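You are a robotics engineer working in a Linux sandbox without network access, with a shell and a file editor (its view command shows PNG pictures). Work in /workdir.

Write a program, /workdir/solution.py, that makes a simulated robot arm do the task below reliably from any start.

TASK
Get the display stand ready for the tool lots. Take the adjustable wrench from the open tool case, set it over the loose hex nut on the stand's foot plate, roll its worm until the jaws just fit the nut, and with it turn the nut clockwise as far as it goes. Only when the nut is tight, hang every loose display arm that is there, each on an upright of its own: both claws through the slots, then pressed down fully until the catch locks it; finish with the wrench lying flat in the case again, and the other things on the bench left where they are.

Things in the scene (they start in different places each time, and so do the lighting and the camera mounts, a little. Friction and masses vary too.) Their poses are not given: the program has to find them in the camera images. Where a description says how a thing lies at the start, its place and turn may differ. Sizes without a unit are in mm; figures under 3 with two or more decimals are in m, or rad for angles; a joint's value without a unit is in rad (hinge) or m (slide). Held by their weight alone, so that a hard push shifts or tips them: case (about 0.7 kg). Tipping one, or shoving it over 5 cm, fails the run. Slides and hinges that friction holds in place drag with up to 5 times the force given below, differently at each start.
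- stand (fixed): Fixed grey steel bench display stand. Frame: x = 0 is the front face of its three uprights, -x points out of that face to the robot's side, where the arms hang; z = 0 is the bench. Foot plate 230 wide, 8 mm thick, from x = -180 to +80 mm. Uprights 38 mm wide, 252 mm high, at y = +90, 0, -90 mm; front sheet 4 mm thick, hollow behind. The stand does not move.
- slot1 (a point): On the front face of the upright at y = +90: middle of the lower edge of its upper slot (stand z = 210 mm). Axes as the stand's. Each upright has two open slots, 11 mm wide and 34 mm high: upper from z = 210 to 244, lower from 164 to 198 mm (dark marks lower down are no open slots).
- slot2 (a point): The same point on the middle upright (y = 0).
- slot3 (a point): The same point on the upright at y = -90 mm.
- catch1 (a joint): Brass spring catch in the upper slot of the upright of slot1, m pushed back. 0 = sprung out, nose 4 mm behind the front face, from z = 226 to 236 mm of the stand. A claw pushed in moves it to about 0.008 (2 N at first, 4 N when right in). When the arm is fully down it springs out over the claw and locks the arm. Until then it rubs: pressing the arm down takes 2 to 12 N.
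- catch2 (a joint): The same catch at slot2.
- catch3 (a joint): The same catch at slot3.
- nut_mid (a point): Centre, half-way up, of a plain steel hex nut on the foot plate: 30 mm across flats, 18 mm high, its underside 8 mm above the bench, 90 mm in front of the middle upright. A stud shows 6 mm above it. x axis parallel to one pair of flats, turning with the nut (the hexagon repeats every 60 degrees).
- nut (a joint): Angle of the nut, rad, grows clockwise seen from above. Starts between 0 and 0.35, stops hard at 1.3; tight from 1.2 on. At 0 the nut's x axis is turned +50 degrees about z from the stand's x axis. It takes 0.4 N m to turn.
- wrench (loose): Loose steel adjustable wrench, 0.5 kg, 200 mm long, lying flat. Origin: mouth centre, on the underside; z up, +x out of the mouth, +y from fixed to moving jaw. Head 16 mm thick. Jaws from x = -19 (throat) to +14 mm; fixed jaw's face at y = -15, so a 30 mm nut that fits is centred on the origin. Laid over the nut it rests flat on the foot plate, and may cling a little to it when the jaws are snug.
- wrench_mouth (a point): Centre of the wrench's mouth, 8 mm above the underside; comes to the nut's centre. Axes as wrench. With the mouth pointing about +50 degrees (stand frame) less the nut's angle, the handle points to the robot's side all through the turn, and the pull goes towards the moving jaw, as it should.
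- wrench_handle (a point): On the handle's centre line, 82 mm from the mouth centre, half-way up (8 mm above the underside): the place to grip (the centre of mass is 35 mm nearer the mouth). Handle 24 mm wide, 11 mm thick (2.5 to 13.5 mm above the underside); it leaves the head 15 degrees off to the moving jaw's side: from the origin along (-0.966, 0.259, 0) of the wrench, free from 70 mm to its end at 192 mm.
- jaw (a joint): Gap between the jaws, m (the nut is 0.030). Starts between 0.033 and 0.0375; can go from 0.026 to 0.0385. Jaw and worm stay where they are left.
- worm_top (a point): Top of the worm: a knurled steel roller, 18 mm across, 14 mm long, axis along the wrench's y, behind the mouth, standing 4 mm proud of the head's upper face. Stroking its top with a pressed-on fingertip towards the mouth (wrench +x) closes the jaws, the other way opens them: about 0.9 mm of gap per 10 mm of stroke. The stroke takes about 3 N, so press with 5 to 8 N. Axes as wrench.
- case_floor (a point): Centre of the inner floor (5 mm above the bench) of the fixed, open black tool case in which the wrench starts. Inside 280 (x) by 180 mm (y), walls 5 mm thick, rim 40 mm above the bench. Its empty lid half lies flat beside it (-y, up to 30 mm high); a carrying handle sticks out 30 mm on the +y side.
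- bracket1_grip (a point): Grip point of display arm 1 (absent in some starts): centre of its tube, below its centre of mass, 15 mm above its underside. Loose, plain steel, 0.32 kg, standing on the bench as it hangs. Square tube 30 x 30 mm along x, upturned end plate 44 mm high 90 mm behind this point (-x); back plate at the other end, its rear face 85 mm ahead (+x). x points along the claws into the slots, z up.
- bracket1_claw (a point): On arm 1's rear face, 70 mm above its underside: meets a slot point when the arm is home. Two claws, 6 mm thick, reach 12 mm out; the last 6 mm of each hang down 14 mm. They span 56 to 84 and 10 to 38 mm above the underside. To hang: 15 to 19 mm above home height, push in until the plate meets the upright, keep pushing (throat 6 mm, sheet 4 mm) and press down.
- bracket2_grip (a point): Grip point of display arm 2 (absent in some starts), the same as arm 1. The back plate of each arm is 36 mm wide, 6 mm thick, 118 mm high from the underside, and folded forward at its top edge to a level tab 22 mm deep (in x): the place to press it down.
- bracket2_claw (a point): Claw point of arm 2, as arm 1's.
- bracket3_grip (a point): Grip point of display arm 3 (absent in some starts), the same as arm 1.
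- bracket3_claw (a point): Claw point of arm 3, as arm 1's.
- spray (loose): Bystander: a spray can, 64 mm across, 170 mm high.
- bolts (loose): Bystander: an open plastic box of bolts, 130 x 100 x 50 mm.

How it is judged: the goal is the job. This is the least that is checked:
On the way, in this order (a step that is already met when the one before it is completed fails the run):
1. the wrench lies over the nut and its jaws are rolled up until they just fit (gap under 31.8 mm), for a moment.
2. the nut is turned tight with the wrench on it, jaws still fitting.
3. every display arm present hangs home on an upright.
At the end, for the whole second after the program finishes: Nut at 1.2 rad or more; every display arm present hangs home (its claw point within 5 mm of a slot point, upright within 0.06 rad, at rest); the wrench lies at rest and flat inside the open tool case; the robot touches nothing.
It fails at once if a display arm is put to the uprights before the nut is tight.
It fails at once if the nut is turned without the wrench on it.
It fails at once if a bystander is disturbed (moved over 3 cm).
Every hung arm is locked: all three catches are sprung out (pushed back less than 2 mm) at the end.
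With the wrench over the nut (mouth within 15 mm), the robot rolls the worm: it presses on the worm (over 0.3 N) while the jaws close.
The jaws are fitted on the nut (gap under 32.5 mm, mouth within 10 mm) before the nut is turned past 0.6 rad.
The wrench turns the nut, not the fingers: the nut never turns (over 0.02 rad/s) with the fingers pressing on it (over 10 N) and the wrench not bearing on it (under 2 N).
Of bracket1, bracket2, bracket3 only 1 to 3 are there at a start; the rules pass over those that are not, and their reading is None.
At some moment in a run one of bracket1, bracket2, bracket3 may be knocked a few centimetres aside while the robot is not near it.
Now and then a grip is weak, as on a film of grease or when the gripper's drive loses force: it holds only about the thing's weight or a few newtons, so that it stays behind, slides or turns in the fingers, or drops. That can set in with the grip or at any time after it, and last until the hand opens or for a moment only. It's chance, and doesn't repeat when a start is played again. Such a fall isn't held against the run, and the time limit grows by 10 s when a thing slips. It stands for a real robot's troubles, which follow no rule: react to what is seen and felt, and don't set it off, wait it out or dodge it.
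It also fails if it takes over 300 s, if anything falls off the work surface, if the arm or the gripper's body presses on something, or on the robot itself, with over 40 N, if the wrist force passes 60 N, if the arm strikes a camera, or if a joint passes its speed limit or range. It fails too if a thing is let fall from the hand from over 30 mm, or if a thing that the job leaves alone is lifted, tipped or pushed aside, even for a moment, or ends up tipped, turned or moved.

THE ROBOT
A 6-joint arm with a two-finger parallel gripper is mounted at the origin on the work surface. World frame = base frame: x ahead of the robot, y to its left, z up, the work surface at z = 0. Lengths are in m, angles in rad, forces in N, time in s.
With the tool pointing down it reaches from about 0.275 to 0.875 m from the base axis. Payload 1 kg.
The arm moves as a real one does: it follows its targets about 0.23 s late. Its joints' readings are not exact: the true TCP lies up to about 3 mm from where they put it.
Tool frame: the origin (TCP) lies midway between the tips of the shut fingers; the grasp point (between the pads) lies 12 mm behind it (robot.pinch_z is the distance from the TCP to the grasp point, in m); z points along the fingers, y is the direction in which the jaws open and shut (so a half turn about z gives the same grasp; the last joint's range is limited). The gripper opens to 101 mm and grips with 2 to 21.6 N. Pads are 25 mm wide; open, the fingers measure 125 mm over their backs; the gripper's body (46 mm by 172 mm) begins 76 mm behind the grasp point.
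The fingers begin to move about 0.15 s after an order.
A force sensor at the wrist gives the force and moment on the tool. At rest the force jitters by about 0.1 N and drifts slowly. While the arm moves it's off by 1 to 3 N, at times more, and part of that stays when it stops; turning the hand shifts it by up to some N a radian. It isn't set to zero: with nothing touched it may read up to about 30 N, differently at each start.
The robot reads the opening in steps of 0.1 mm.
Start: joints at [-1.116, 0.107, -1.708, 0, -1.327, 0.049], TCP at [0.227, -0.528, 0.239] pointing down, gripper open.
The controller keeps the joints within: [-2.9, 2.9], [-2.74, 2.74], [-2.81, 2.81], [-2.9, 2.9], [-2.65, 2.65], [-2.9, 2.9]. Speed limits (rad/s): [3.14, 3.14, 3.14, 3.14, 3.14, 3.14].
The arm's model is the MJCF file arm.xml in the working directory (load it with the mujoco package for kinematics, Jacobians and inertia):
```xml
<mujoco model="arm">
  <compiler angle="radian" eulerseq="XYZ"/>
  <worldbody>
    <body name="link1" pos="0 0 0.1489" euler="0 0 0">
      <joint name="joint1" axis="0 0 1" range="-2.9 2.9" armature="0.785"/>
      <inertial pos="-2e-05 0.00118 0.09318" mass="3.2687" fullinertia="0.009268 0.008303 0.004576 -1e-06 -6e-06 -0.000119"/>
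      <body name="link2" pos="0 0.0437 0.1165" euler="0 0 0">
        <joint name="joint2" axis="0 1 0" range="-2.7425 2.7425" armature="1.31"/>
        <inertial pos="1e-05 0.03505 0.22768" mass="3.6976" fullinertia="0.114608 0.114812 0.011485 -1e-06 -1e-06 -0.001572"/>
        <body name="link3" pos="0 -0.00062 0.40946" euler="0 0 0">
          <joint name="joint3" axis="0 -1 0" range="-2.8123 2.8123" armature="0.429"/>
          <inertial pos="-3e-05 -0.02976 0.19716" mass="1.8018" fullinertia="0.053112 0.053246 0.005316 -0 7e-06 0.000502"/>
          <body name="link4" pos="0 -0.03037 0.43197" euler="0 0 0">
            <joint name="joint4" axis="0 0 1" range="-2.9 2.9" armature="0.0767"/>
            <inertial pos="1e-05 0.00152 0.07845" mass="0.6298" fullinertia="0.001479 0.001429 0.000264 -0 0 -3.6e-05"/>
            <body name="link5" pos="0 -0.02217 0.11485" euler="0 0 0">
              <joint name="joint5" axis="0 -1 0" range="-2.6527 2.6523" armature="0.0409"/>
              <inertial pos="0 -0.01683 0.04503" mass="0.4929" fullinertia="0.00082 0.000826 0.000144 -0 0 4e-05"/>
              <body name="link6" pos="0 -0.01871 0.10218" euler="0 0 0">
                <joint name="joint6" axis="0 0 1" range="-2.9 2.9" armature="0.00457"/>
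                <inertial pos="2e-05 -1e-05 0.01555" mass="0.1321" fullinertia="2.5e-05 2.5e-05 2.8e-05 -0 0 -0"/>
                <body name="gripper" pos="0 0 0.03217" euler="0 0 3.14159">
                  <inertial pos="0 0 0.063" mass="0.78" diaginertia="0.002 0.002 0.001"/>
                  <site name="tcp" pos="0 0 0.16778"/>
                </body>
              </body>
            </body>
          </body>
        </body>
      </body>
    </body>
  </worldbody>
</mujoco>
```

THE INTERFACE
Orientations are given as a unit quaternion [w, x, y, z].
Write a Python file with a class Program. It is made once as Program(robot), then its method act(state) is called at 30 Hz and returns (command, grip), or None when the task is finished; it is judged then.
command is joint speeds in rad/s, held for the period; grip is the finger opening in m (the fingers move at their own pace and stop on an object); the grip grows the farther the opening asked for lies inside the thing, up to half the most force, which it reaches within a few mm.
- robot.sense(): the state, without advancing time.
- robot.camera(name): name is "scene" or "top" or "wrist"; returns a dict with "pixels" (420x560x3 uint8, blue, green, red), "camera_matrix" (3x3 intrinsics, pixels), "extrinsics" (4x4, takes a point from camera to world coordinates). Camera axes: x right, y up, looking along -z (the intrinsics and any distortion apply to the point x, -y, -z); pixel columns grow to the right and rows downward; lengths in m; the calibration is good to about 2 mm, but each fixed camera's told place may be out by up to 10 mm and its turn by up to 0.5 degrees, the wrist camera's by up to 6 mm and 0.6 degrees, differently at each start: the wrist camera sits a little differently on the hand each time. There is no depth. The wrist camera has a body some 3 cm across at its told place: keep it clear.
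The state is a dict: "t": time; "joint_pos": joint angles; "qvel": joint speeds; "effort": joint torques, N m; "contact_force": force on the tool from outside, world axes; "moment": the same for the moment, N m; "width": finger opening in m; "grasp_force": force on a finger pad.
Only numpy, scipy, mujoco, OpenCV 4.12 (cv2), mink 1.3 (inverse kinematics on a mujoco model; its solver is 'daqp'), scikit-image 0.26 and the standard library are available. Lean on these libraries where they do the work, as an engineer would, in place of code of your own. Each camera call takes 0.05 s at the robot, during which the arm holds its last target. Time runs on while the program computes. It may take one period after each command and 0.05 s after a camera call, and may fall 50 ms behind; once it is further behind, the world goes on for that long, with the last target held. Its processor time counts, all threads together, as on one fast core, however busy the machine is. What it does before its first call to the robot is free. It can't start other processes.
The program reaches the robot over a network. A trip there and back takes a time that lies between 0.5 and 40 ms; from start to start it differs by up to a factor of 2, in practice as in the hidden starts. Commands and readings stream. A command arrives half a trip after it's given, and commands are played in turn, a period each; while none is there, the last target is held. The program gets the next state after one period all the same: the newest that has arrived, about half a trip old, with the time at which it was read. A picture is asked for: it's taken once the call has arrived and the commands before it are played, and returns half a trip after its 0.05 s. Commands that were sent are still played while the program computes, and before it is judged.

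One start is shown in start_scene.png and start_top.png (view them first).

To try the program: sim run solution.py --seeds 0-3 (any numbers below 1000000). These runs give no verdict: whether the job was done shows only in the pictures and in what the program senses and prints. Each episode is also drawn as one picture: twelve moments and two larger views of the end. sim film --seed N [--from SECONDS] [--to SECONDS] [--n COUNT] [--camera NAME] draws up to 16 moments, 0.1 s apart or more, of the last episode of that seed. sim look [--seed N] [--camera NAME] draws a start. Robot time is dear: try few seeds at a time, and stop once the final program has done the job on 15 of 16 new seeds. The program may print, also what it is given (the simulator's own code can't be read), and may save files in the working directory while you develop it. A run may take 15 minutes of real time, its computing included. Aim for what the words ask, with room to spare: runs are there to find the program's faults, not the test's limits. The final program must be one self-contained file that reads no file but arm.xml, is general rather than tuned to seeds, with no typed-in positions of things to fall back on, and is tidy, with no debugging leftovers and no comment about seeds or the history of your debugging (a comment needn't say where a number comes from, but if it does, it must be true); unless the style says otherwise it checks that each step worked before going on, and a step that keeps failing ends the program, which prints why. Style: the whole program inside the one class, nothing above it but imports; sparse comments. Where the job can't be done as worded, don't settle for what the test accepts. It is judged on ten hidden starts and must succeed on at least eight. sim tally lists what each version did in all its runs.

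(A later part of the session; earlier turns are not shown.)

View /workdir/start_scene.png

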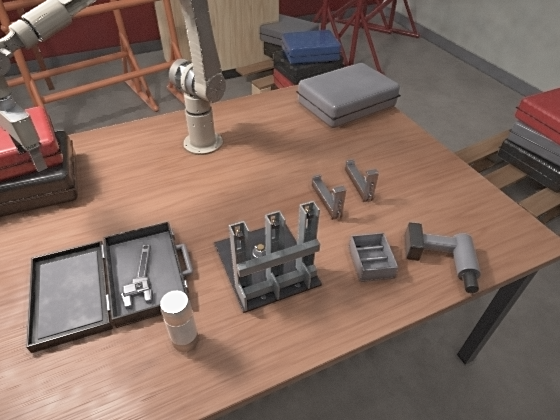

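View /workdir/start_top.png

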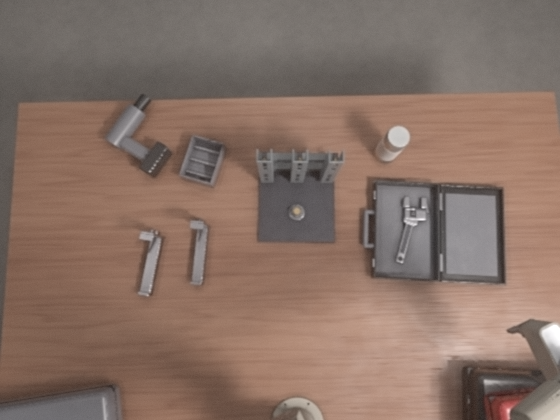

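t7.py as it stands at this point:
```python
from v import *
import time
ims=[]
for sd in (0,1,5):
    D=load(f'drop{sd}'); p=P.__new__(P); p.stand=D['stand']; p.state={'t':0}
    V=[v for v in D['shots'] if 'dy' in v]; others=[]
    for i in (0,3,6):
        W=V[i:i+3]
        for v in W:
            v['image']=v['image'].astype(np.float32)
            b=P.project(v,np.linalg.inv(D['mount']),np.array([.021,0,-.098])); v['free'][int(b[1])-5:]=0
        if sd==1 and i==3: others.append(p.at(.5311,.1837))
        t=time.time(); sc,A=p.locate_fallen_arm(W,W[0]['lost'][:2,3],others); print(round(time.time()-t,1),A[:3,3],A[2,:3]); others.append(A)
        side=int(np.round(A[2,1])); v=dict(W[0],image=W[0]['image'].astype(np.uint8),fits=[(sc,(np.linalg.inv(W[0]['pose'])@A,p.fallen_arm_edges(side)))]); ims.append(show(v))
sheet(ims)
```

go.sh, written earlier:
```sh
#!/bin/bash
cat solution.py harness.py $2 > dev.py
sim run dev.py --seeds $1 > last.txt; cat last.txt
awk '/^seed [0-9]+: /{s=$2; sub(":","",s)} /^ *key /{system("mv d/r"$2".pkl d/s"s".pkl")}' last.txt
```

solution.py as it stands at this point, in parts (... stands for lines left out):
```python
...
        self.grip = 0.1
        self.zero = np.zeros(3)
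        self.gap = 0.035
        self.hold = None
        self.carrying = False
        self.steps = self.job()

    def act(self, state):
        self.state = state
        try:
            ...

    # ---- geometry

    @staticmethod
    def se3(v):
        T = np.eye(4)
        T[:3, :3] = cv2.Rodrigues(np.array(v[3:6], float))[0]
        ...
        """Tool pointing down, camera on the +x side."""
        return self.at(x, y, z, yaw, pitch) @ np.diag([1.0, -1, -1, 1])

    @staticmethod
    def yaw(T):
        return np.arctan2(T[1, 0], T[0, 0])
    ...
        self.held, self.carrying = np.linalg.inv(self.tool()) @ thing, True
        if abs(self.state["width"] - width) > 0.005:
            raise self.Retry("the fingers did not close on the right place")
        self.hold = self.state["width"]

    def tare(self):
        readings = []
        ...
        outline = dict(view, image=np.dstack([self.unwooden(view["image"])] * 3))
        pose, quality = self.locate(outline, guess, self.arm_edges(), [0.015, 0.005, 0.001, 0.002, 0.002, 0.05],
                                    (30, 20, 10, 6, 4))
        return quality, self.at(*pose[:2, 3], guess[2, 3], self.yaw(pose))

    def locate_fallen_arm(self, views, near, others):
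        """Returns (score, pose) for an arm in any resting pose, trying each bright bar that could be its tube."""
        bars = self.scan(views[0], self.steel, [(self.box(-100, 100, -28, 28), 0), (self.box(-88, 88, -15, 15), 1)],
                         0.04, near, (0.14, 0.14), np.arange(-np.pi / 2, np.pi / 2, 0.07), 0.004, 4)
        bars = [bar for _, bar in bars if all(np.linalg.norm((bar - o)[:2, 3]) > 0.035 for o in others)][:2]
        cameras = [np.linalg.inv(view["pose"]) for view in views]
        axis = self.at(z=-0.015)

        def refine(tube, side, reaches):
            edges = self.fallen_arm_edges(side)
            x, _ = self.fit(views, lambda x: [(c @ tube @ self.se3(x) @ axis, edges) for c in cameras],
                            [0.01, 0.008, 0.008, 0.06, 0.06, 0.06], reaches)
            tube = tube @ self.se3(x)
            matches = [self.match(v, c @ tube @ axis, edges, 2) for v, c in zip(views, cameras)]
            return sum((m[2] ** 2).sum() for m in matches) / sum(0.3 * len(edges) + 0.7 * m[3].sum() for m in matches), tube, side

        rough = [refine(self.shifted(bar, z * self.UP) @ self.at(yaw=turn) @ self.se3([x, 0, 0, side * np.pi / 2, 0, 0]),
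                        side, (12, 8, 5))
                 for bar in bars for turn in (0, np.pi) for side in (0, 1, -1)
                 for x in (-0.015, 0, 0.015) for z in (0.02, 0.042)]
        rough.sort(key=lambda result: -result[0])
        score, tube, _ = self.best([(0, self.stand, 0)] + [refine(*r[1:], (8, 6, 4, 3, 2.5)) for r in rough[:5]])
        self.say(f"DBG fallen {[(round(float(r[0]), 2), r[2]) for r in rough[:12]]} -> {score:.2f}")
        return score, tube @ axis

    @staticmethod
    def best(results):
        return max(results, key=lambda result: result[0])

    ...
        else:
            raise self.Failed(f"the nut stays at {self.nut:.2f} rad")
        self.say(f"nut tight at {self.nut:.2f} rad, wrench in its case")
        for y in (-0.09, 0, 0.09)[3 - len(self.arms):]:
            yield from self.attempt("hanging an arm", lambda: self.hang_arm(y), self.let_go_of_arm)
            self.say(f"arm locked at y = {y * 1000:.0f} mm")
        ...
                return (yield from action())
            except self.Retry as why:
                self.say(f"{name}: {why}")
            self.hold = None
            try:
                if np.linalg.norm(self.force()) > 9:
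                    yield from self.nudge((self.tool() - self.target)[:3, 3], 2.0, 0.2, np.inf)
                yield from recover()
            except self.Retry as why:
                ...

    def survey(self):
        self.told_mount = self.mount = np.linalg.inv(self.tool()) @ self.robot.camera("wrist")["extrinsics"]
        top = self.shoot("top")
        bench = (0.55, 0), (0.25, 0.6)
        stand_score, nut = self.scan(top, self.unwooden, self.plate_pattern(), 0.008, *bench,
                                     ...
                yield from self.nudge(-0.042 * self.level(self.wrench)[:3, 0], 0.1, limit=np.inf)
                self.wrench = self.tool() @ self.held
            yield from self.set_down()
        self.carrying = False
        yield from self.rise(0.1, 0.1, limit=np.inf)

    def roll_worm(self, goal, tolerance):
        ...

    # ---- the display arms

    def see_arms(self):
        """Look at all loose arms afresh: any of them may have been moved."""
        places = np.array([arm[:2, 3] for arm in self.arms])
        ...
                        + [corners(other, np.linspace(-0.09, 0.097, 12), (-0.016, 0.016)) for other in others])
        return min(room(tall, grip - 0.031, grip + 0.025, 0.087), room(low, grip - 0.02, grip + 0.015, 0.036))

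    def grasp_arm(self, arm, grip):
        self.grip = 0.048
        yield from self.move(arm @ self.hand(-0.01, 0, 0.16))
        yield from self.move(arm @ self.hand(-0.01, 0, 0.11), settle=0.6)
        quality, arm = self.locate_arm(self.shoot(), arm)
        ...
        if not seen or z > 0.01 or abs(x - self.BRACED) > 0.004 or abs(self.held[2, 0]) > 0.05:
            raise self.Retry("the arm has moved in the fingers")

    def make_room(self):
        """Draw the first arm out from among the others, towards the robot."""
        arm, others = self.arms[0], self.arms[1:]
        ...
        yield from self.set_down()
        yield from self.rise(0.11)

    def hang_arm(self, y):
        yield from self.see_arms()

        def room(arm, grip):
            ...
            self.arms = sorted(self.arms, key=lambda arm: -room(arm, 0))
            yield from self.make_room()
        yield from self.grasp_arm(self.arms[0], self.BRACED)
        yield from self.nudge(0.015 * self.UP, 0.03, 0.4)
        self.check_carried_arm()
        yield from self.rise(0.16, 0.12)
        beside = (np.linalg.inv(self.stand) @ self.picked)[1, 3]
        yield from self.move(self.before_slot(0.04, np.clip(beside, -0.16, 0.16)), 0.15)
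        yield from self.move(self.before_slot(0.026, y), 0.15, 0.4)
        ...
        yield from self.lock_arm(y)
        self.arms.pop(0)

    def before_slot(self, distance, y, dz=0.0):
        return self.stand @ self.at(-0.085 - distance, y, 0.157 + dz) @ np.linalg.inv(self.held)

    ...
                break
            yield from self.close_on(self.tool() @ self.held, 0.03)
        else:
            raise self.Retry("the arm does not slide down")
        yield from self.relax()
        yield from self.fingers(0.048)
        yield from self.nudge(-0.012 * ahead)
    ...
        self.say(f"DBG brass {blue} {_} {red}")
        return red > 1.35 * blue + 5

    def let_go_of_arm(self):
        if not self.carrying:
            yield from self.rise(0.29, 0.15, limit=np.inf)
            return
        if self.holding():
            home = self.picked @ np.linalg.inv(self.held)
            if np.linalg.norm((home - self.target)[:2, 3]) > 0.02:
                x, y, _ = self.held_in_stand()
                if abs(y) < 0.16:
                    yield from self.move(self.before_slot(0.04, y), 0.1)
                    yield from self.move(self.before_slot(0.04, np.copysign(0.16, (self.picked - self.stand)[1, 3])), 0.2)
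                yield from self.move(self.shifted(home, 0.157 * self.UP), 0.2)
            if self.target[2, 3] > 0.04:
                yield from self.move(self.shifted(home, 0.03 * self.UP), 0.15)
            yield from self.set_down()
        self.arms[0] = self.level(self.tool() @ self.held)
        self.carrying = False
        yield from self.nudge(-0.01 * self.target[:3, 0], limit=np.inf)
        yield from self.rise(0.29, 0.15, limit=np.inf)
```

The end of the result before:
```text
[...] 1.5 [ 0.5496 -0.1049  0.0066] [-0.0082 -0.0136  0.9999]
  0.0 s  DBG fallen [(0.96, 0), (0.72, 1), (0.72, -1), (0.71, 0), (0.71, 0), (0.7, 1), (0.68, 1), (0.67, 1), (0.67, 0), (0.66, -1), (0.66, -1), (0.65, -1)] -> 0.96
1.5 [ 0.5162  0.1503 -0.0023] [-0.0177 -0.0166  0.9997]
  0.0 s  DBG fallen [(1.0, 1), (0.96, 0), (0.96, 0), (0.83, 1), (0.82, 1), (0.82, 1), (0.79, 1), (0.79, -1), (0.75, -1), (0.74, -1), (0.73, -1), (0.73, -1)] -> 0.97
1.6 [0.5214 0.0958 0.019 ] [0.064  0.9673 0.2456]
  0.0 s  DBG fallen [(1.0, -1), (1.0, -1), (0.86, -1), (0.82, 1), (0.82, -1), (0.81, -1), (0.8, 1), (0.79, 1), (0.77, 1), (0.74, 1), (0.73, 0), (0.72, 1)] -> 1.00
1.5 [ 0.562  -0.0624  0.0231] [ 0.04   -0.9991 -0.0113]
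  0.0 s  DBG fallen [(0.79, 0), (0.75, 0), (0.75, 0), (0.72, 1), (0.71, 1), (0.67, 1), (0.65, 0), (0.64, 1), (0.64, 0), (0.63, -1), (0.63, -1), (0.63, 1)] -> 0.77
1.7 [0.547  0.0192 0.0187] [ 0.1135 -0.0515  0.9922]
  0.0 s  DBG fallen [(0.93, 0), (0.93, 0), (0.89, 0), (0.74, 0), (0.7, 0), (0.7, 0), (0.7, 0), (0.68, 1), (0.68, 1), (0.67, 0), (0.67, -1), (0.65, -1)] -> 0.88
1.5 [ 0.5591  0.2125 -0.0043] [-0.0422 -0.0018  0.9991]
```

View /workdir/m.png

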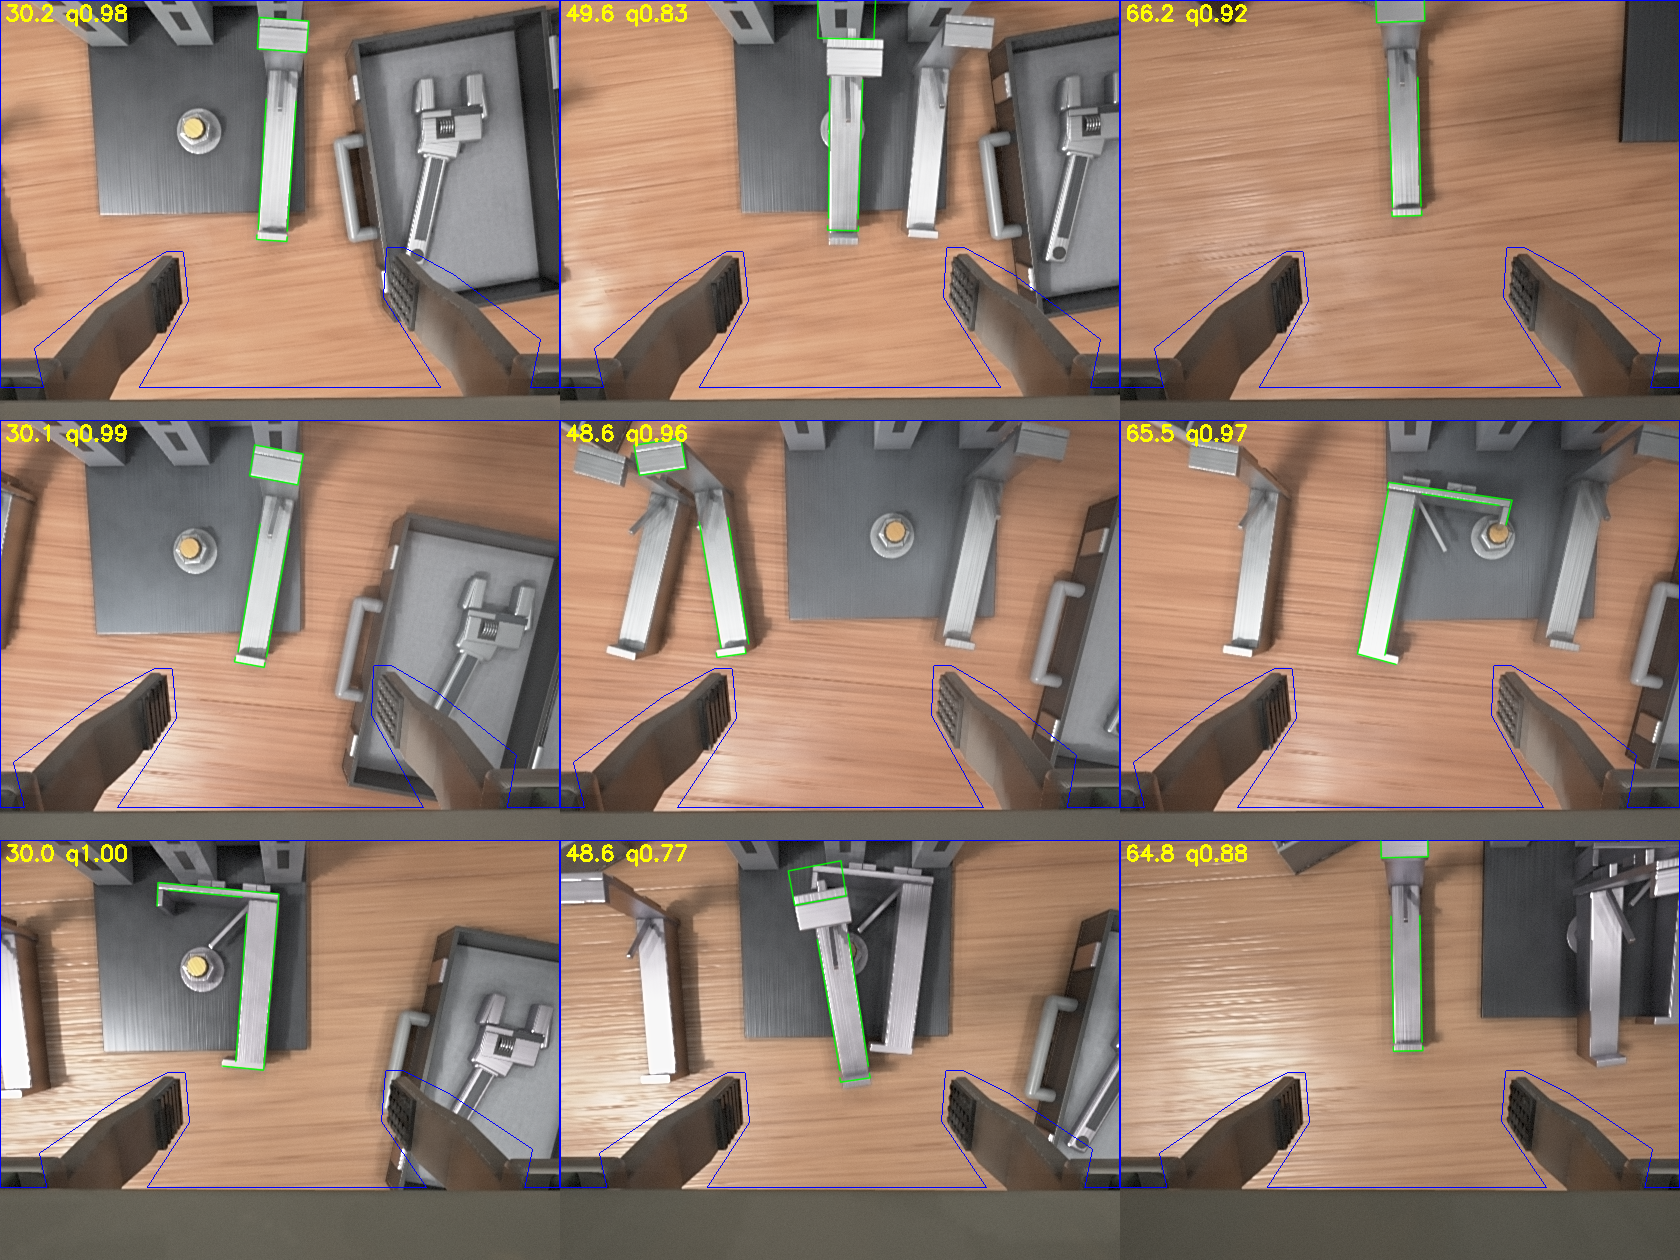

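```bash
cd /workdir; python - <<'E'
s=open('solution.py').read()
def rep(a,b):
    global s
    assert a in s,a
    s=s.replace(a,b)
def sub(a,b,new):
    global s
    i=s.index(a); j=s.index(b,i) if b else len(s); s=s[:i]+new+s[j:]
sub("        def refine(tube","    @staticmethod\n    def best",'''        def refine(tube, side, reaches):
            edges = self.fallen_arm_edges(side)
            x, _ = self.fit(views, lambda x: [(c @ tube @ self.se3(x) @ axis, edges) for c in cameras],
                            [0.01, 0.008, 0.008, 0.06, 0.06, 0.06], reaches)
            tube = tube @ self.se3(x)
            matches = [self.match(v, c @ tube @ axis, edges, 2) for v, c in zip(views, cameras)]
            expected = sum(0.3 * len(edges) + 0.7 * m[3].sum() for m in matches)
            return sum((m[2] ** 2).sum() for m in matches) / expected, tube, side

        rough = [refine(bar @ self.at(0, 0, z, turn, pitch) @ self.se3([x, 0, 0, side * np.pi / 2, 0, 0]), side, (12, 8, 5))
                 for bar in bars for turn in (0, np.pi) for side in (0, 1, -1) for x in (-0.015, 0, 0.015)
                 for z, pitch in ((0.02, 0), (0.04, -0.2))]
        rough.sort(key=lambda result: -result[0])
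        score, tube, _ = self.best([refine(tube @ self.at(x), side, (10, 6, 4, 3, 2.5))
                                    for _, tube, side in rough[:4] for x in (0, -0.008, 0.008, -0.016)])
        self.say(f"DBG fallen {[(round(float(r[0]), 2), r[2]) for r in rough[:8]]} -> {score:.2f} {tube[:3, 3]} {tube[2, :3]}")
        return score, tube @ axis

''')
rep("for o in others)][:2]","for o in others)][:3]")
rep("np.arange(-np.pi / 2, np.pi / 2, 0.07), 0.004, 4)","np.arange(-np.pi / 2, np.pi / 2, 0.07), 0.004, 5)")
rep("""        return quality, self.at(*pose[:2, 3], guess[2, 3], self.yaw(pose))""","""        seen = self.match(view, np.linalg.inv(view["pose"]) @ pose, self.arm_edges(), 2)[3].mean()
        return quality * seen, self.at(*pose[:2, 3], guess[2, 3], self.yaw(pose))""")
rep("""        self.hold = self.state["width"]
""","""        if self.state["grasp_force"] < 6:
            raise self.Retry("the grip is weak")
        self.hold = self.state["width"]
""")
rep("for y in (-0.09, 0, 0.09)[3 - len(self.arms):]:","for y in np.linspace(0.09, -0.09, len(self.arms))[::-1]:")
rep("""        self.carrying = False
        self.steps""","""        self.carrying = False
        self.hung = []
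        self.steps""")
rep("""top = self.shoot("top")""","""top = self.overview = self.shoot("top")""")
sub("    def see_arms","    def grasp_arm",'''    def reachable(self, T):
        radial = T[:3, 3] * [1, 1, 0]
        return self.shifted(T, radial * max(0, 0.29 / np.linalg.norm(radial) - 1))

    def see_arms(self):
        """Look at all loose arms afresh, as any may have been moved, and fetch those that have fallen."""
        def distance(arm, others):
            return min([np.linalg.norm((arm - other)[:2, 3]) for other in others], default=1.0)

        yield from self.rise(0.29)
        self.grip = 0.1
        standing = []
        for place in [np.mean(self.arms, 0)] * (len(self.arms) > 1) + self.arms:
            if len(standing) == len(self.arms):
                break
            if distance(place, standing) < 0.03:
                continue
            x, y = place[:2, 3]
            yield from self.move(self.reachable(self.hand(x - 0.12, y, 0.29, 0, -0.2)), settle=0.6)
            view = self.shoot()
            for score, guess in self.scan(view, self.unwooden, self.arm_pattern(), 0.03, (x, y), (0.12, 0.24),
                                          np.arange(-1.0, 1.0, 0.06), 0.004, 3):
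                quality, arm = self.locate_arm(view, guess)
                self.say(f"DBG arms {score:.2f} {quality:.2f} {arm[:2, 3]}")
                if score > 0.68 and quality > 0.8 and distance(arm, standing) > 0.025:
                    standing.append(arm)
        standing = standing[:len(self.arms)]
        missing = sorted(self.arms, key=lambda arm: distance(arm, standing))[len(standing):]
        self.arms = missing + standing
        for _ in missing:
            yield from self.fetch_fallen_arm()
            self.arms.append(self.arms.pop(0))

    def fetch_fallen_arm(self):
        near = self.arms[0][:2, 3]
        x, y = (np.linalg.inv(self.stand) @ self.arms[0])[:2, 3]
        self.grip = 0.1
        views = []
        for height, dy in ((0.29, 0.02), (0.22, 0.02), (0.22, 0.09), (0.22, -0.05)):
            yield from self.move(self.reachable(self.stand @ self.hand(min(x - 0.08, -0.17), y + dy, height, 0, -0.15)),
                                 settle=0.6 * (height < 0.29))
            views.append(self.shoot())
        score, arm = self.locate_fallen_arm(views[1:], near, self.arms[1:])
        if score < 0.78:
            self.arms[0] = self.shifted(self.arms[0], self.stand[:3, :3] @ [-0.03, 0.06 if y < 0.15 else -0.06, 0])
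            raise self.Retry("an arm is not to be found")
        self.arms[0] = arm
        if arm[2, 2] < 0.997 or arm[2, 3] > self.stand[2, 3] + 0.004 or abs(self.yaw(arm)) > 0.9:
            yield from self.move_arm_aside()
        else:
            self.arms[0] = self.at(*arm[:2, 3], self.stand[2, 3], self.yaw(arm))

    def arm_points(self, arm, tube=True):
        lines = [[(85, y, 0), (85, y, 118), (63, y, 118)] for y in (-18, 18)]
        lines += [[(79, y, 30), (-85, y, 30), (-90, y, 44), (-90, y, 0), (79, y, 0)] for y in (-15, 15) if tube]
        points = np.vstack([self.path(line, 0, 15)[:, i:i + 3] for line in lines for i in (0, 3)])
        return points @ arm[:3, :3].T + arm[:3, 3]

    def obstacles(self, others):
        uprights = np.vstack([self.path([(x, y, 0), (x, y, 252)], 0, 15)[:, 3:6]
                              for x in (0, 40) for y in (-109, -71, -19, 19, 71, 109)])
        rim = self.flat(self.box(-145, 145, -95, 95), 40, 0, 15)[:, :3]
        return np.vstack([uprights @ self.stand[:3, :3].T + self.stand[:3, 3], rim @ self.case[:3, :3].T + self.case[:3, 3]]
                         + [self.arm_points(arm) for arm in others + self.hung])

    def clearance(self, grasp, points):
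        """Least room round the fingers, body, camera and wrist on the way in to a grasp."""
        parts = np.array([[(-13, -36, -70), (13, 36, 0)], [(-15, -70, -88), (15, 70, -68)],
                          [(-23, -86, -170), (23, 86, -88)], [(0, -18, -170), (86, 18, -130)],
                          [(-45, -50, -300), (45, 50, -170)]]) / 1000
        parts[:, 0, 2] -= 0.15
        local = ((points - grasp[:3, 3]) @ grasp[:3, :3])[:, None]
        return np.maximum(parts[:, 0] - local, local - parts[:, 1]).max(2).min()

    def clear_spot(self):
        """The place on the robot's side of the loose arms that has the most bare bench round it."""
        res = 0.01
        grid = np.stack(np.meshgrid(np.arange(0, 0.8, res), np.arange(-0.7, 0.7, res), [0.0]), -1)[:, :, 0]
        uv = self.project(self.overview, np.linalg.inv(self.overview["pose"]), grid).astype(np.float32)
        bare = cv2.medianBlur(cv2.remap(self.unwooden(self.overview["image"]), uv, None, cv2.INTER_LINEAR,
                                        borderMode=cv2.BORDER_REPLICATE), 3) < 80
        for point in self.obstacles(self.arms[1:]):
            bare &= np.linalg.norm(grid[..., :2] - point[:2], axis=2) > res
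        room = cv2.distanceTransform(bare.astype(np.uint8), cv2.DIST_L2, 3) * res
        room = np.minimum(cv2.erode(room, np.ones((1, 17), np.uint8)), 0.13)
        radius = np.linalg.norm(grid, axis=2)
        beside = (grid - self.stand[:3, 3]) @ self.stand[:3, :3]
        allowed = (radius > 0.36) & (grid[..., 0] > 0.2) & (beside[..., 0] < -0.15) & (beside[..., 1] > 0.12)
        x, y, _ = grid.reshape(-1, 3)[np.where(allowed, room - 0.1 * radius, -1).argmax()]
        return self.at(x, y, self.stand[2, 3], self.yaw(self.stand))

    def move_arm_aside(self):
        """Take the first arm by its centre of mass, however it lies, and stand it on a clear spot."""
        arm = self.arms[0]
        if arm[2, 2] < -0.6 or abs(self.yaw(arm)) > 2.0:
            raise self.Failed("an arm has fallen upside down or end for end")
        side = 0 if arm[2, 2] > abs(arm[2, 1]) else int(np.sign(arm[2, 1]))
        from_tube = self.se3([0, 0, 0, side * np.pi / 2, 0, 0]) @ self.at(z=-0.015)
        tube = arm @ np.linalg.inv(from_tube)
        points = np.vstack([self.obstacles(self.arms[1:]), self.arm_points(arm, False)])
        options = []
        for x in (0, -0.015, -0.03):
            for roll in (0, 0.15, -0.15, 0.3, -0.3, 0.42, -0.42):
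                for pitch in (0, -0.3):
                    grip = self.at(x, pitch=pitch) @ self.hand(z=-0.007)
                    grasp = tube @ self.se3([0, 0, 0, roll, 0, 0]) @ grip
                    room = self.clearance(grasp, points)
                    options.append((min(room, 0.012) + 0.05 * x - 0.006 * abs(roll) + 0.002 * pitch, room, grip, grasp))
        _, room, grip, grasp = self.best(options)
        self.say(f"DBG aside {side} room {room:.3f} {grasp[:3, 2]}")
        if room < -0.004:
            raise self.Failed("an arm lies where the hand cannot get at it")
        self.grip = 0.052
        yield from self.rise(0.2)
        yield from self.move(grasp @ self.at(z=-0.2))
        yield from self.move(grasp @ self.at(z=-0.04), 0.15, 0.4)
        yield from self.tare()
        yield from self.move(grasp, 0.04, 0.4, 10)
        yield from self.close_on(self.tool() @ np.linalg.inv(grip) @ from_tube, 0.03)
        yield from self.move(grasp @ self.at(z=-max(0.068 - tube[2, 3], 0.025)), 0.05, 0.1)
        spot = self.clear_spot()
        yield from self.move(self.reachable(self.shifted(self.target, [min(spot[0, 3] - grasp[0, 3], 0), 0, 0])), 0.15)
        rest = spot @ self.at(z=0.018 if side else 0.015) @ from_tube
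        for z in (0.055, 0.012):
            yield from self.move(self.shifted(rest, z * self.UP) @ np.linalg.inv(self.held), 0.15)
        yield from self.set_down()
        self.arms[0] = rest
        yield from self.rise(0.14)
        if side:
            yield from self.stand_up(side)

    def stand_up(self, side):
        """Pinch the edge of a lying arm's back plate and roll the arm upright about its lower edge."""
        arm, lean = self.arms[0], np.radians(35)
        inward = -np.array([0, side * np.cos(lean), np.sin(lean)])
        across = np.array([0, side * np.sin(lean), -np.cos(lean)])
        across *= np.sign(arm[:3, :3] @ across @ arm[:3, 3])
        grip = self.at(0.082, side * 0.008, 0.08)
        grip[:3, :3] = np.c_[across, np.cross(inward, across), inward]
        edge = self.at(y=-side * 0.018)
        self.grip = 0.028
        yield from self.move(arm @ grip @ self.at(z=-0.11))
        yield from self.move(arm @ grip @ self.at(z=-0.03), settle=0.4)
        yield from self.tare()
        yield from self.move(arm @ grip, 0.03, 0.5, 10)
        yield from self.fingers(0)
        if not 0.004 < self.state["width"] < 0.011:
            raise self.Retry("the fingers missed the back plate")
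        for u in np.linspace(0, 1, 100):
            rolled = arm @ edge @ self.se3([0, 0, 0, -side * 1.52 * u * u * (3 - 2 * u), 0, 0]) @ np.linalg.inv(edge)
            yield from self.step(rolled @ grip)
        yield from self.wait(0.4)
        yield from self.fingers(0.028)
        self.arms[0] = self.at(*rolled[:2, 3], self.stand[2, 3], self.yaw(arm))
        yield from self.move(self.target @ self.at(z=-0.06), 0.1)
        yield from self.rise(0.2)
        yield from self.move(self.arms[0] @ self.hand(z=0.22))

''')
rep("""    def grasp_arm(self, arm, grip):
        self.grip = 0.048
""","""    def grasp_arm(self):
        \"\"\"Grip the tube with the gripper's body against the tab: the pads alone let the catch tilt the arm.\"\"\"
        arm, grip = self.arms[0], self.BRACED
        self.grip = 0.048
""")
sub("    def make_room","        yield from self.nudge(0.015 * self.UP, 0.03, 0.4)",'''    def hang_arm(self, y):
        def room(arm, grips):
            points = self.obstacles([other for other in self.arms if other is not arm])
            return min(self.clearance(arm @ self.hand(x, 0, 0.0035), points) for x in grips)

        yield from self.see_arms()
        braced = (self.BRACED - 0.007, self.BRACED + 0.002)
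        self.arms.sort(key=lambda arm: -room(arm, braced))
        self.say(f"DBG room {[round(room(arm, braced) * 1000) for arm in self.arms]}")
        if room(self.arms[0], braced) < 0.004:
            self.arms.sort(key=lambda arm: -room(arm, [0]))
            yield from self.move_arm_aside()
        yield from self.grasp_arm()
''')
sub("        beside = (np.linalg.inv(self.stand) @ self.picked)","    def before_slot",'''        yield from self.move(self.before_slot(0.04, self.lane()), 0.15)
        yield from self.move(self.before_slot(0.026, y), 0.15, 0.4)
        self.check_carried_arm()
        try:
            yield from self.insert_arm(y)
            yield from self.seat_arm()
        except self.Retry:
            if self.holding() or self.held_in_stand()[0] < -0.008:
                raise
        self.arms[0] = self.tool() @ self.held
        yield from self.relax_and_open()
        yield from self.lock_arm(y)
        self.arms.pop(0)
        self.hung.append(self.stand @ self.at(-0.085, y, 0.14))

    def lane(self):
        return np.clip((np.linalg.inv(self.stand) @ self.picked)[1, 3], -0.16, 0.16)

''')
rep('''            raise self.Retry("the arm does not slide down")
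        yield from self.relax()
        yield from self.fingers(0.048)
        yield from self.nudge(-0.012 * ahead)
''','''            raise self.Retry("the arm does not slide down")
''')
rep('''        yield from self.relax_and_open()
''','''        self.hold = None
        yield from self.relax()
        yield from self.fingers(0.048)
        yield from self.nudge(-0.012 * self.stand[:3, 0])
''')
sub("    def let_go_of_arm",None,'''    def let_go_of_arm(self):
        if self.holding():
            home = self.picked @ np.linalg.inv(self.held)
            x, y, z = self.held_in_stand()
            if z > 0.19 and np.linalg.norm((home - self.target)[:2, 3]) > 0.02:
                for place in ((-x, y), (0.04, y), (0.04, self.lane())):
                    yield from self.move(self.before_slot(*place), 0.2)
                yield from self.move(self.shifted(home, 0.157 * self.UP), 0.2)
            yield from self.nudge(min(0.05 - self.target[2, 3], 0) * self.UP, 0.15)
            self.arms[0] = self.tool() @ self.held
            yield from self.set_down()
        elif self.carrying:
            self.arms[0], self.carrying = self.tool() @ self.held, False
        else:
            yield from self.fingers(max(self.grip, 0.028))
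        yield from self.move(self.target @ self.at(-0.008), limit=np.inf)
        yield from self.move(self.target @ self.at(z=-np.clip(0.2 - self.target[2, 3], 0, 0.15)), 0.15)
''')
rep("""        self.hung = []
""","""        self.hung = []
        self.picked = np.eye(4)
""")
rep("""    def hang_arm(self, y):
        def room""","""    def hang_arm(self, y):
        def room""")
open('solution.py','w').write(s)
E
python t7.py | cut -c1-200
cat > x3.py <<'E'
class Program(Program):
    t_drop=None; delays=None
    def act(s,st):
        if s.t_drop and st['t']>s.t_drop and s.carrying: s.grip=s.w+.0005 if st["t"]<s.t_drop+.5 else 0
        if s.t_drop and st['t']>s.t_drop+.6: s.t_drop=None
        return super().act(st)
    def close_on(s,*a):
        yield from super().close_on(*a)
        s.w=s.state['width']
        if s.delay: s.t_drop=s.state['t']+s.delay; s.say(f'TEST drop in {s.delay:.1f}'); s.delay=0
    def job(s):
        s.survey(); yield from s.calibrate()
        rng=np.random.default_rng(int(s.key))
        for y,d in zip(np.linspace(.09,-.09,len(s.arms))[::-1],(6.,4.,2.8)):
            s.delay=d+rng.uniform(-1,1)
            yield from s.attempt('hang',lambda:s.hang_arm(y),s.let_go_of_arm)
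            s.say('LOCKED')
E
./go.sh 1,5 x3.py | grep -v "DBG held"
```

```text
  0.0 s  DBG fallen [(0.95, 0), (0.86, 0), (0.8, 0), (0.75, 0), (0.75, 1), (0.72, -1), (0.71, 1), (0.71, -1)] -> 0.97 [ 0.5435 -0.1526  0.0213] [-0.0154 -0.003   0.9999]
3.6 [ 0.5433 -0.1526  0.0063] [-0.0154 -0.003   0.9999]
  0.0 s  DBG fallen [(0.83, 0), (0.81, 0), (0.81, 0), (0.7, -1), (0.69, 1), (0.69, -1), (0.69, -1), (0.68, -1)] -> 0.98 [ 0.5516 -0.0686  0.038 ] [0.226  0.0514 0.9728]
2.6 [ 0.555  -0.0683  0.0234] [0.226  0.0514 0.9728]
  0.0 s  DBG fallen [(0.94, 0), (0.94, 0), (0.88, 0), (0.75, 0), (0.7, 1), (0.67, 0), (0.67, 1), (0.66, -1)] -> 0.92 [0.5445 0.2882 0.0137] [-0.0073 -0.018   0.9998]
2.9 [ 0.5444  0.2879 -0.0013] [-0.0073 -0.018   0.9998]
  0.0 s  DBG fallen [(0.94, 0), (0.94, 0), (0.84, 0), (0.75, 1), (0.73, 1), (0.7, 1), (0.7, -1), (0.69, 1)] -> 0.93 [ 0.5572 -0.1047  0.0172] [ 0.0632 -0.0033  0.998 ]
2.7 [ 0.5582 -0.1048  0.0022] [ 0.0632 -0.0033  0.998 ]
  0.0 s  DBG fallen [(0.96, 0), (0.78, 0), (0.75, 0), (0.72, 1), (0.72, -1), (0.71, 0), (0.7, 1), (0.7, 1)] -> 0.96 [0.5163 0.1507 0.0126] [-0.0188 -0.016   0.9997]
2.8 [ 0.5161  0.1504 -0.0024] [-0.0188 -0.016   0.9997]
  0.0 s  DBG fallen [(0.99, 1), (0.96, 0), (0.83, 1), (0.8, 1), (0.79, 1), (0.76, 0), (0.76, -1), (0.75, -1)] -> 0.98 [0.5197 0.0814 0.0227] [0.0632 0.9679 0.2433]
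2.6 [0.5215 0.0958 0.019 ] [0.0632 0.9679 0.2433]
  0.0 s  DBG fallen [(1.0, -1), (1.0, -1), (0.86, -1), (0.82, 1), (0.81, -1), (0.81, -1), (0.81, 1), (0.8, 1)] -> 1.00 [ 0.5644 -0.0476  0.0229] [ 0.04   -0.9991 -0.0114]
2.5 [ 0.562  -0.0624  0.0231] [ 0.04   -0.9991 -0.0114]
  0.0 s  DBG fallen [(0.93, 0), (0.79, 0), (0.79, 0), (0.75, 0), (0.71, 1), (0.69, 1), (0.67, 1), (0.65, 0)] -> 0.93 [0.5384 0.0189 0.0331] [ 0.2171 -0.0446  0.9751]
3.1 [0.5417 0.0185 0.0185] [ 0.2171 -0.0446  0.9751]
  0.0 s  DBG fallen [(0.93, 0), (0.89, 0), (0.87, 0), (0.73, 0), (0.7, 0), (0.7, 0), (0.68, 1), (0.67, -1)] -> 0.89 [0.5608 0.2133 0.0134] [-0.0092  0.009   0.9999]
3.6 [ 0.5606  0.2134 -0.0016] [-0.0092  0.009   0.9999]
seed 1: ran (83.86 s, 4.65 s of it while the program computed)
  peaks (forces smoothed over 0.04 s; joint_speed as a share of its limit): {'wrist_N': 6.65, 'joint_speed': 0.69}
  printed:
    key 63007450
      0.0 s  DBG stand 0.94 wrench 0.57 case 0.70 arms [0.94, 0.93, 0.93]
     10.7 s  DBG calibrated 0.93 [  0.1762  -6.8775  -1.151   -0.849   -1.0823 -10.8202   3.3495   0.0301  -0.2519   7.0111  -4.01    -9.6059] nut 0.28
     14.2 s  DBG arms 0.93 0.95 [0.4579 0.4011]
     14.2 s  DBG arms 0.93 0.86 [0.5041 0.3041]
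     14.2 s  DBG arms 0.91 0.70 [0.531  0.1838]
     15.5 s  DBG arms 0.92 0.95 [0.504  0.3045]
     15.5 s  DBG arms 0.92 1.00 [0.5311 0.1841]
     15.5 s  DBG arms 0.89 1.00 [0.4578 0.4013]
     15.5 s  DBG room [35, -2, 22]
     17.7 s  DBG arm 0.89 [ 0.4581  0.4021 -0.0012]
     21.5 s  TEST drop in 6.5
     28.9 s  hang: the grip has slipped
     40.2 s  DBG arms 0.93 0.86 [0.5041 0.3041]
     40.2 s  DBG arms 0.91 0.75 [0.5308 0.1839]
     40.2 s  DBG arms 0.62 0.43 [0.5573 0.0834]
     41.6 s  DBG arms 0.92 0.68 [0.5041 0.3039]
     41.6 s  DBG arms 0.90 0.68 [0.5316 0.1829]
     41.6 s  DBG arms 0.32 0.11 [0.4364 0.1763]
     43.1 s  DBG arms 0.92 0.98 [0.5039 0.3044]
     43.1 s  DBG arms 0.91 1.00 [0.5311 0.1841]
     43.1 s  DBG arms 0.62 0.43 [0.5591 0.0785]
     48.0 s  DBG fallen [(0.35, 1), (0.34, 1), (0.33, 0), (0.31, 0), (0.31, -1), (0.3, -1), (0.3, 1), (0.29, 1)] -> 0.40 [0.4341 0.2435 0.0222] [ 0.143  -0.1433  0.9793]
     48.0 s  hang: an arm is not to be found
     51.7 s  DBG arms 0.93 0.86 [0.504  0.3039]
     51.7 s  DBG arms 0.90 1.00 [0.5056 0.2245]
     51.7 s  DBG arms 0.61 0.43 [0.5566 0.0822]
     52.9 s  DBG arms 0.91 0.68 [0.504  0.3037]
     52.9 s  DBG arms 0.90 0.68 [0.5057 0.224 ]
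     52.9 s  DBG arms 0.33 0.02 [0.4328 0.1036]
     54.4 s  DBG arms 0.92 0.98 [0.5039 0.3044]
     54.4 s  DBG arms 0.90 0.98 [0.5053 0.2246]
     54.4 s  DBG arms 0.62 0.45 [0.5592 0.0784]
     59.0 s  DBG fallen [(0.15, 0), (0.15, 0), (0.14, 0), (0.13, 1), (0.13, -1), (0.13, 1), (0.12, 1), (0.12, -1)] -> 0.17 [0.5019 0.2839 0.0212] [-0.0198  0.0136  0.9997]
     59.0 s  hang: an arm is not to be found
     62.5 s  DBG arms 0.93 0.77 [0.5038 0.3039]
     62.5 s  DBG arms 0.90 0.80 [0.505  0.2243]
     62.5 s  DBG arms 0.62 0.43 [0.5553 0.0817]
     63.7 s  DBG arms 0.93 0.68 [0.504  0.3035]
     63.7 s  DBG arms 0.91 0.68 [0.5055 0.2238]
     63.7 s  DBG arms 0.49 0.36 [0.5504 0.0812]
     65.0 s  DBG arms 0.93 0.86 [0.5042 0.304 ]
     65.0 s  DBG arms 0.91 0.98 [0.5058 0.2247]
     65.0 s  DBG arms 0.61 0.43 [0.5579 0.0836]
     69.5 s  DBG fallen [(0.17, 0), (0.14, 0), (0.13, 1), (0.13, 1), (0.12, 1), (0.12, 0), (0.12, 1), (0.11, 1)] -> 0.19 [0.5067 0.2849 0.0374] [0.2374 0.0212 0.9712]
     69.5 s  hang: an arm is not to be found
     73.2 s  DBG arms 0.93 0.70 [0.5035 0.3039]
     73.2 s  DBG arms 0.90 0.75 [0.5046 0.2244]
     73.2 s  DBG arms 0.62 0.43 [0.5544 0.0807]
     74.4 s  DBG arms 0.90 0.64 [0.5038 0.3038]
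     74.4 s  DBG arms 0.90 0.66 [0.505  0.2239]
     74.4 s  DBG arms 0.43 0.16 [0.5075 0.0739]
     75.8 s  DBG arms 0.93 0.86 [0.5041 0.304 ]
     75.8 s  DBG arms 0.91 1.00 [0.5058 0.2246]
     75.8 s  DBG arms 0.61 0.43 [0.5579 0.0836]
     80.4 s  DBG fallen [(0.47, -1), (0.46, 0), (0.46, -1), (0.43, 0), (0.41, 1), (0.39, 1), (0.37, -1), (0.37, -1)] -> 0.47 [ 0.5474  0.0735 -0.0075] [ 0.1181 -0.9912  0.0592]
     80.4 s  hang: an arm is not to be found
     82.5 s  stopped: hang failed 5 times
seed 5: ran (80.43 s, 4.82 s of it while the program computed)
  peaks (forces smoothed over 0.04 s; joint_speed as a share of its limit): {'wrist_N': 6.23, 'joint_speed': 0.69}
  printed:
    key 34351648
      0.0 s  DBG stand 0.93 wrench 0.55 case 0.71 arms [0.93, 0.89, 0.86]
     11.2 s  DBG calibrated 0.93 [-6.0875  1.372  -1.0994  2.0712 -1.1092  5.0887 -1.8238 -6.5808  1.202   3.5143  0.2493 -6.2729] nut 0.35
     14.5 s  DBG arms 0.90 0.95 [0.5243 0.4035]
     14.5 s  DBG arms 0.88 0.95 [0.5497 0.2131]
     14.5 s  DBG arms 0.87 1.00 [0.5333 0.3012]
     14.5 s  DBG room [8, 7, -18]
     16.5 s  DBG arm 0.98 [ 0.5242  0.4044 -0.0011]
     20.4 s  TEST drop in 6.7
     27.9 s  hang: the grip has slipped
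     39.1 s  DBG arms 0.87 1.00 [0.5333 0.3012]
     39.1 s  DBG arms 0.87 0.93 [0.5499 0.2129]
     39.1 s  DBG arms 0.64 0.43 [0.584  0.1195]
     40.4 s  DBG arms 0.87 0.95 [0.5329 0.301 ]
     40.4 s  DBG arms 0.85 0.77 [0.5488 0.2126]
     40.4 s  DBG arms 0.34 0.02 [0.6338 0.3598]
     44.8 s  DBG fallen [(0.24, 0), (0.24, -1), (0.21, 0), (0.19, -1), (0.19, 0), (0.19, 1), (0.18, 1), (0.18, 0)] -> 0.38 [0.6765 0.2603 0.0141] [-0.0042  0.2026  0.9793]
     44.8 s  hang: an arm is not to be found
     48.6 s  DBG arms 0.88 0.95 [0.5333 0.3011]
     48.6 s  DBG arms 0.86 0.75 [0.5497 0.2129]
     48.6 s  DBG arms 0.64 0.43 [0.5831 0.1185]
     49.8 s  DBG arms 0.88 0.68 [0.5329 0.3006]
     49.8 s  DBG arms 0.86 0.68 [0.5492 0.2123]
     49.8 s  DBG arms 0.64 0.43 [0.5799 0.121 ]
     51.2 s  DBG arms 0.88 1.00 [0.5499 0.213 ]
     51.2 s  DBG arms 0.88 0.95 [0.5332 0.3014]
     51.2 s  DBG arms 0.65 0.43 [0.586  0.1151]
     55.8 s  DBG fallen [(0.29, -1), (0.28, -1), (0.27, 0), (0.26, -1), (0.26, -1), (0.25, -1), (0.24, 0), (0.24, 0)] -> 0.32 [0.4411 0.4632 0.0182] [-0.0668 -0.9975 -0.0218]
     55.8 s  hang: an arm is not to be found
     59.5 s  DBG arms 0.89 0.82 [0.533  0.3008]
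     59.5 s  DBG arms 0.86 0.68 [0.5497 0.2126]
     59.5 s  DBG arms 0.66 0.43 [0.5824 0.1175]
     60.7 s  DBG arms 0.89 0.68 [0.5331 0.3001]
     60.7 s  DBG arms 0.85 0.68 [0.5497 0.2121]
     60.7 s  DBG arms 0.61 0.39 [0.5776 0.1179]
     62.0 s  DBG arms 0.88 0.93 [0.5331 0.3014]
     62.0 s  DBG arms 0.88 1.00 [0.5499 0.213 ]
     62.0 s  DBG arms 0.65 0.43 [0.586  0.1152]
     66.6 s  DBG fallen [(0.16, -1), (0.13, -1), (0.12, -1), (0.1, 1), (0.1, -1), (0.1, -1), (0.09, 1), (0.09, -1)] -> 0.18 [0.3633 0.4073 0.0105] [-0.0353 -0.9989 -0.0321]
     66.6 s  hang: an arm is not to be found
     70.2 s  DBG arms 0.89 0.70 [0.5331 0.3007]
     70.2 s  DBG arms 0.88 0.68 [0.5498 0.2125]
     70.2 s  DBG arms 0.62 0.43 [0.5816 0.1164]
     71.5 s  DBG arms 0.87 0.61 [0.5333 0.3002]
     71.5 s  DBG arms 0.82 0.59 [0.5499 0.2117]
     71.5 s  DBG arms 0.45 0.34 [0.5752 0.1151]
     72.8 s  DBG arms 0.88 0.84 [0.5494 0.213 ]
     72.8 s  DBG arms 0.87 0.95 [0.5332 0.3012]
     72.8 s  DBG arms 0.65 0.43 [0.5834 0.1193]
     77.3 s  DBG fallen [(0.55, -1), (0.54, -1), (0.54, -1), (0.53, -1), (0.51, 0), (0.51, -1), (0.5, 0), (0.48, 0)] -> 0.65 [ 0.4241  0.3924 -0.0188] [ 0.4044 -0.9143 -0.0232]
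     77.3 s  hang: an arm is not to be found
     79.1 s  stopped: hang failed 5 times
seed 1 drawn, picture: /workdir/pics/film_19_1.png
seed 5 drawn, picture: /workdir/pics/film_19_5.png
2 run
```

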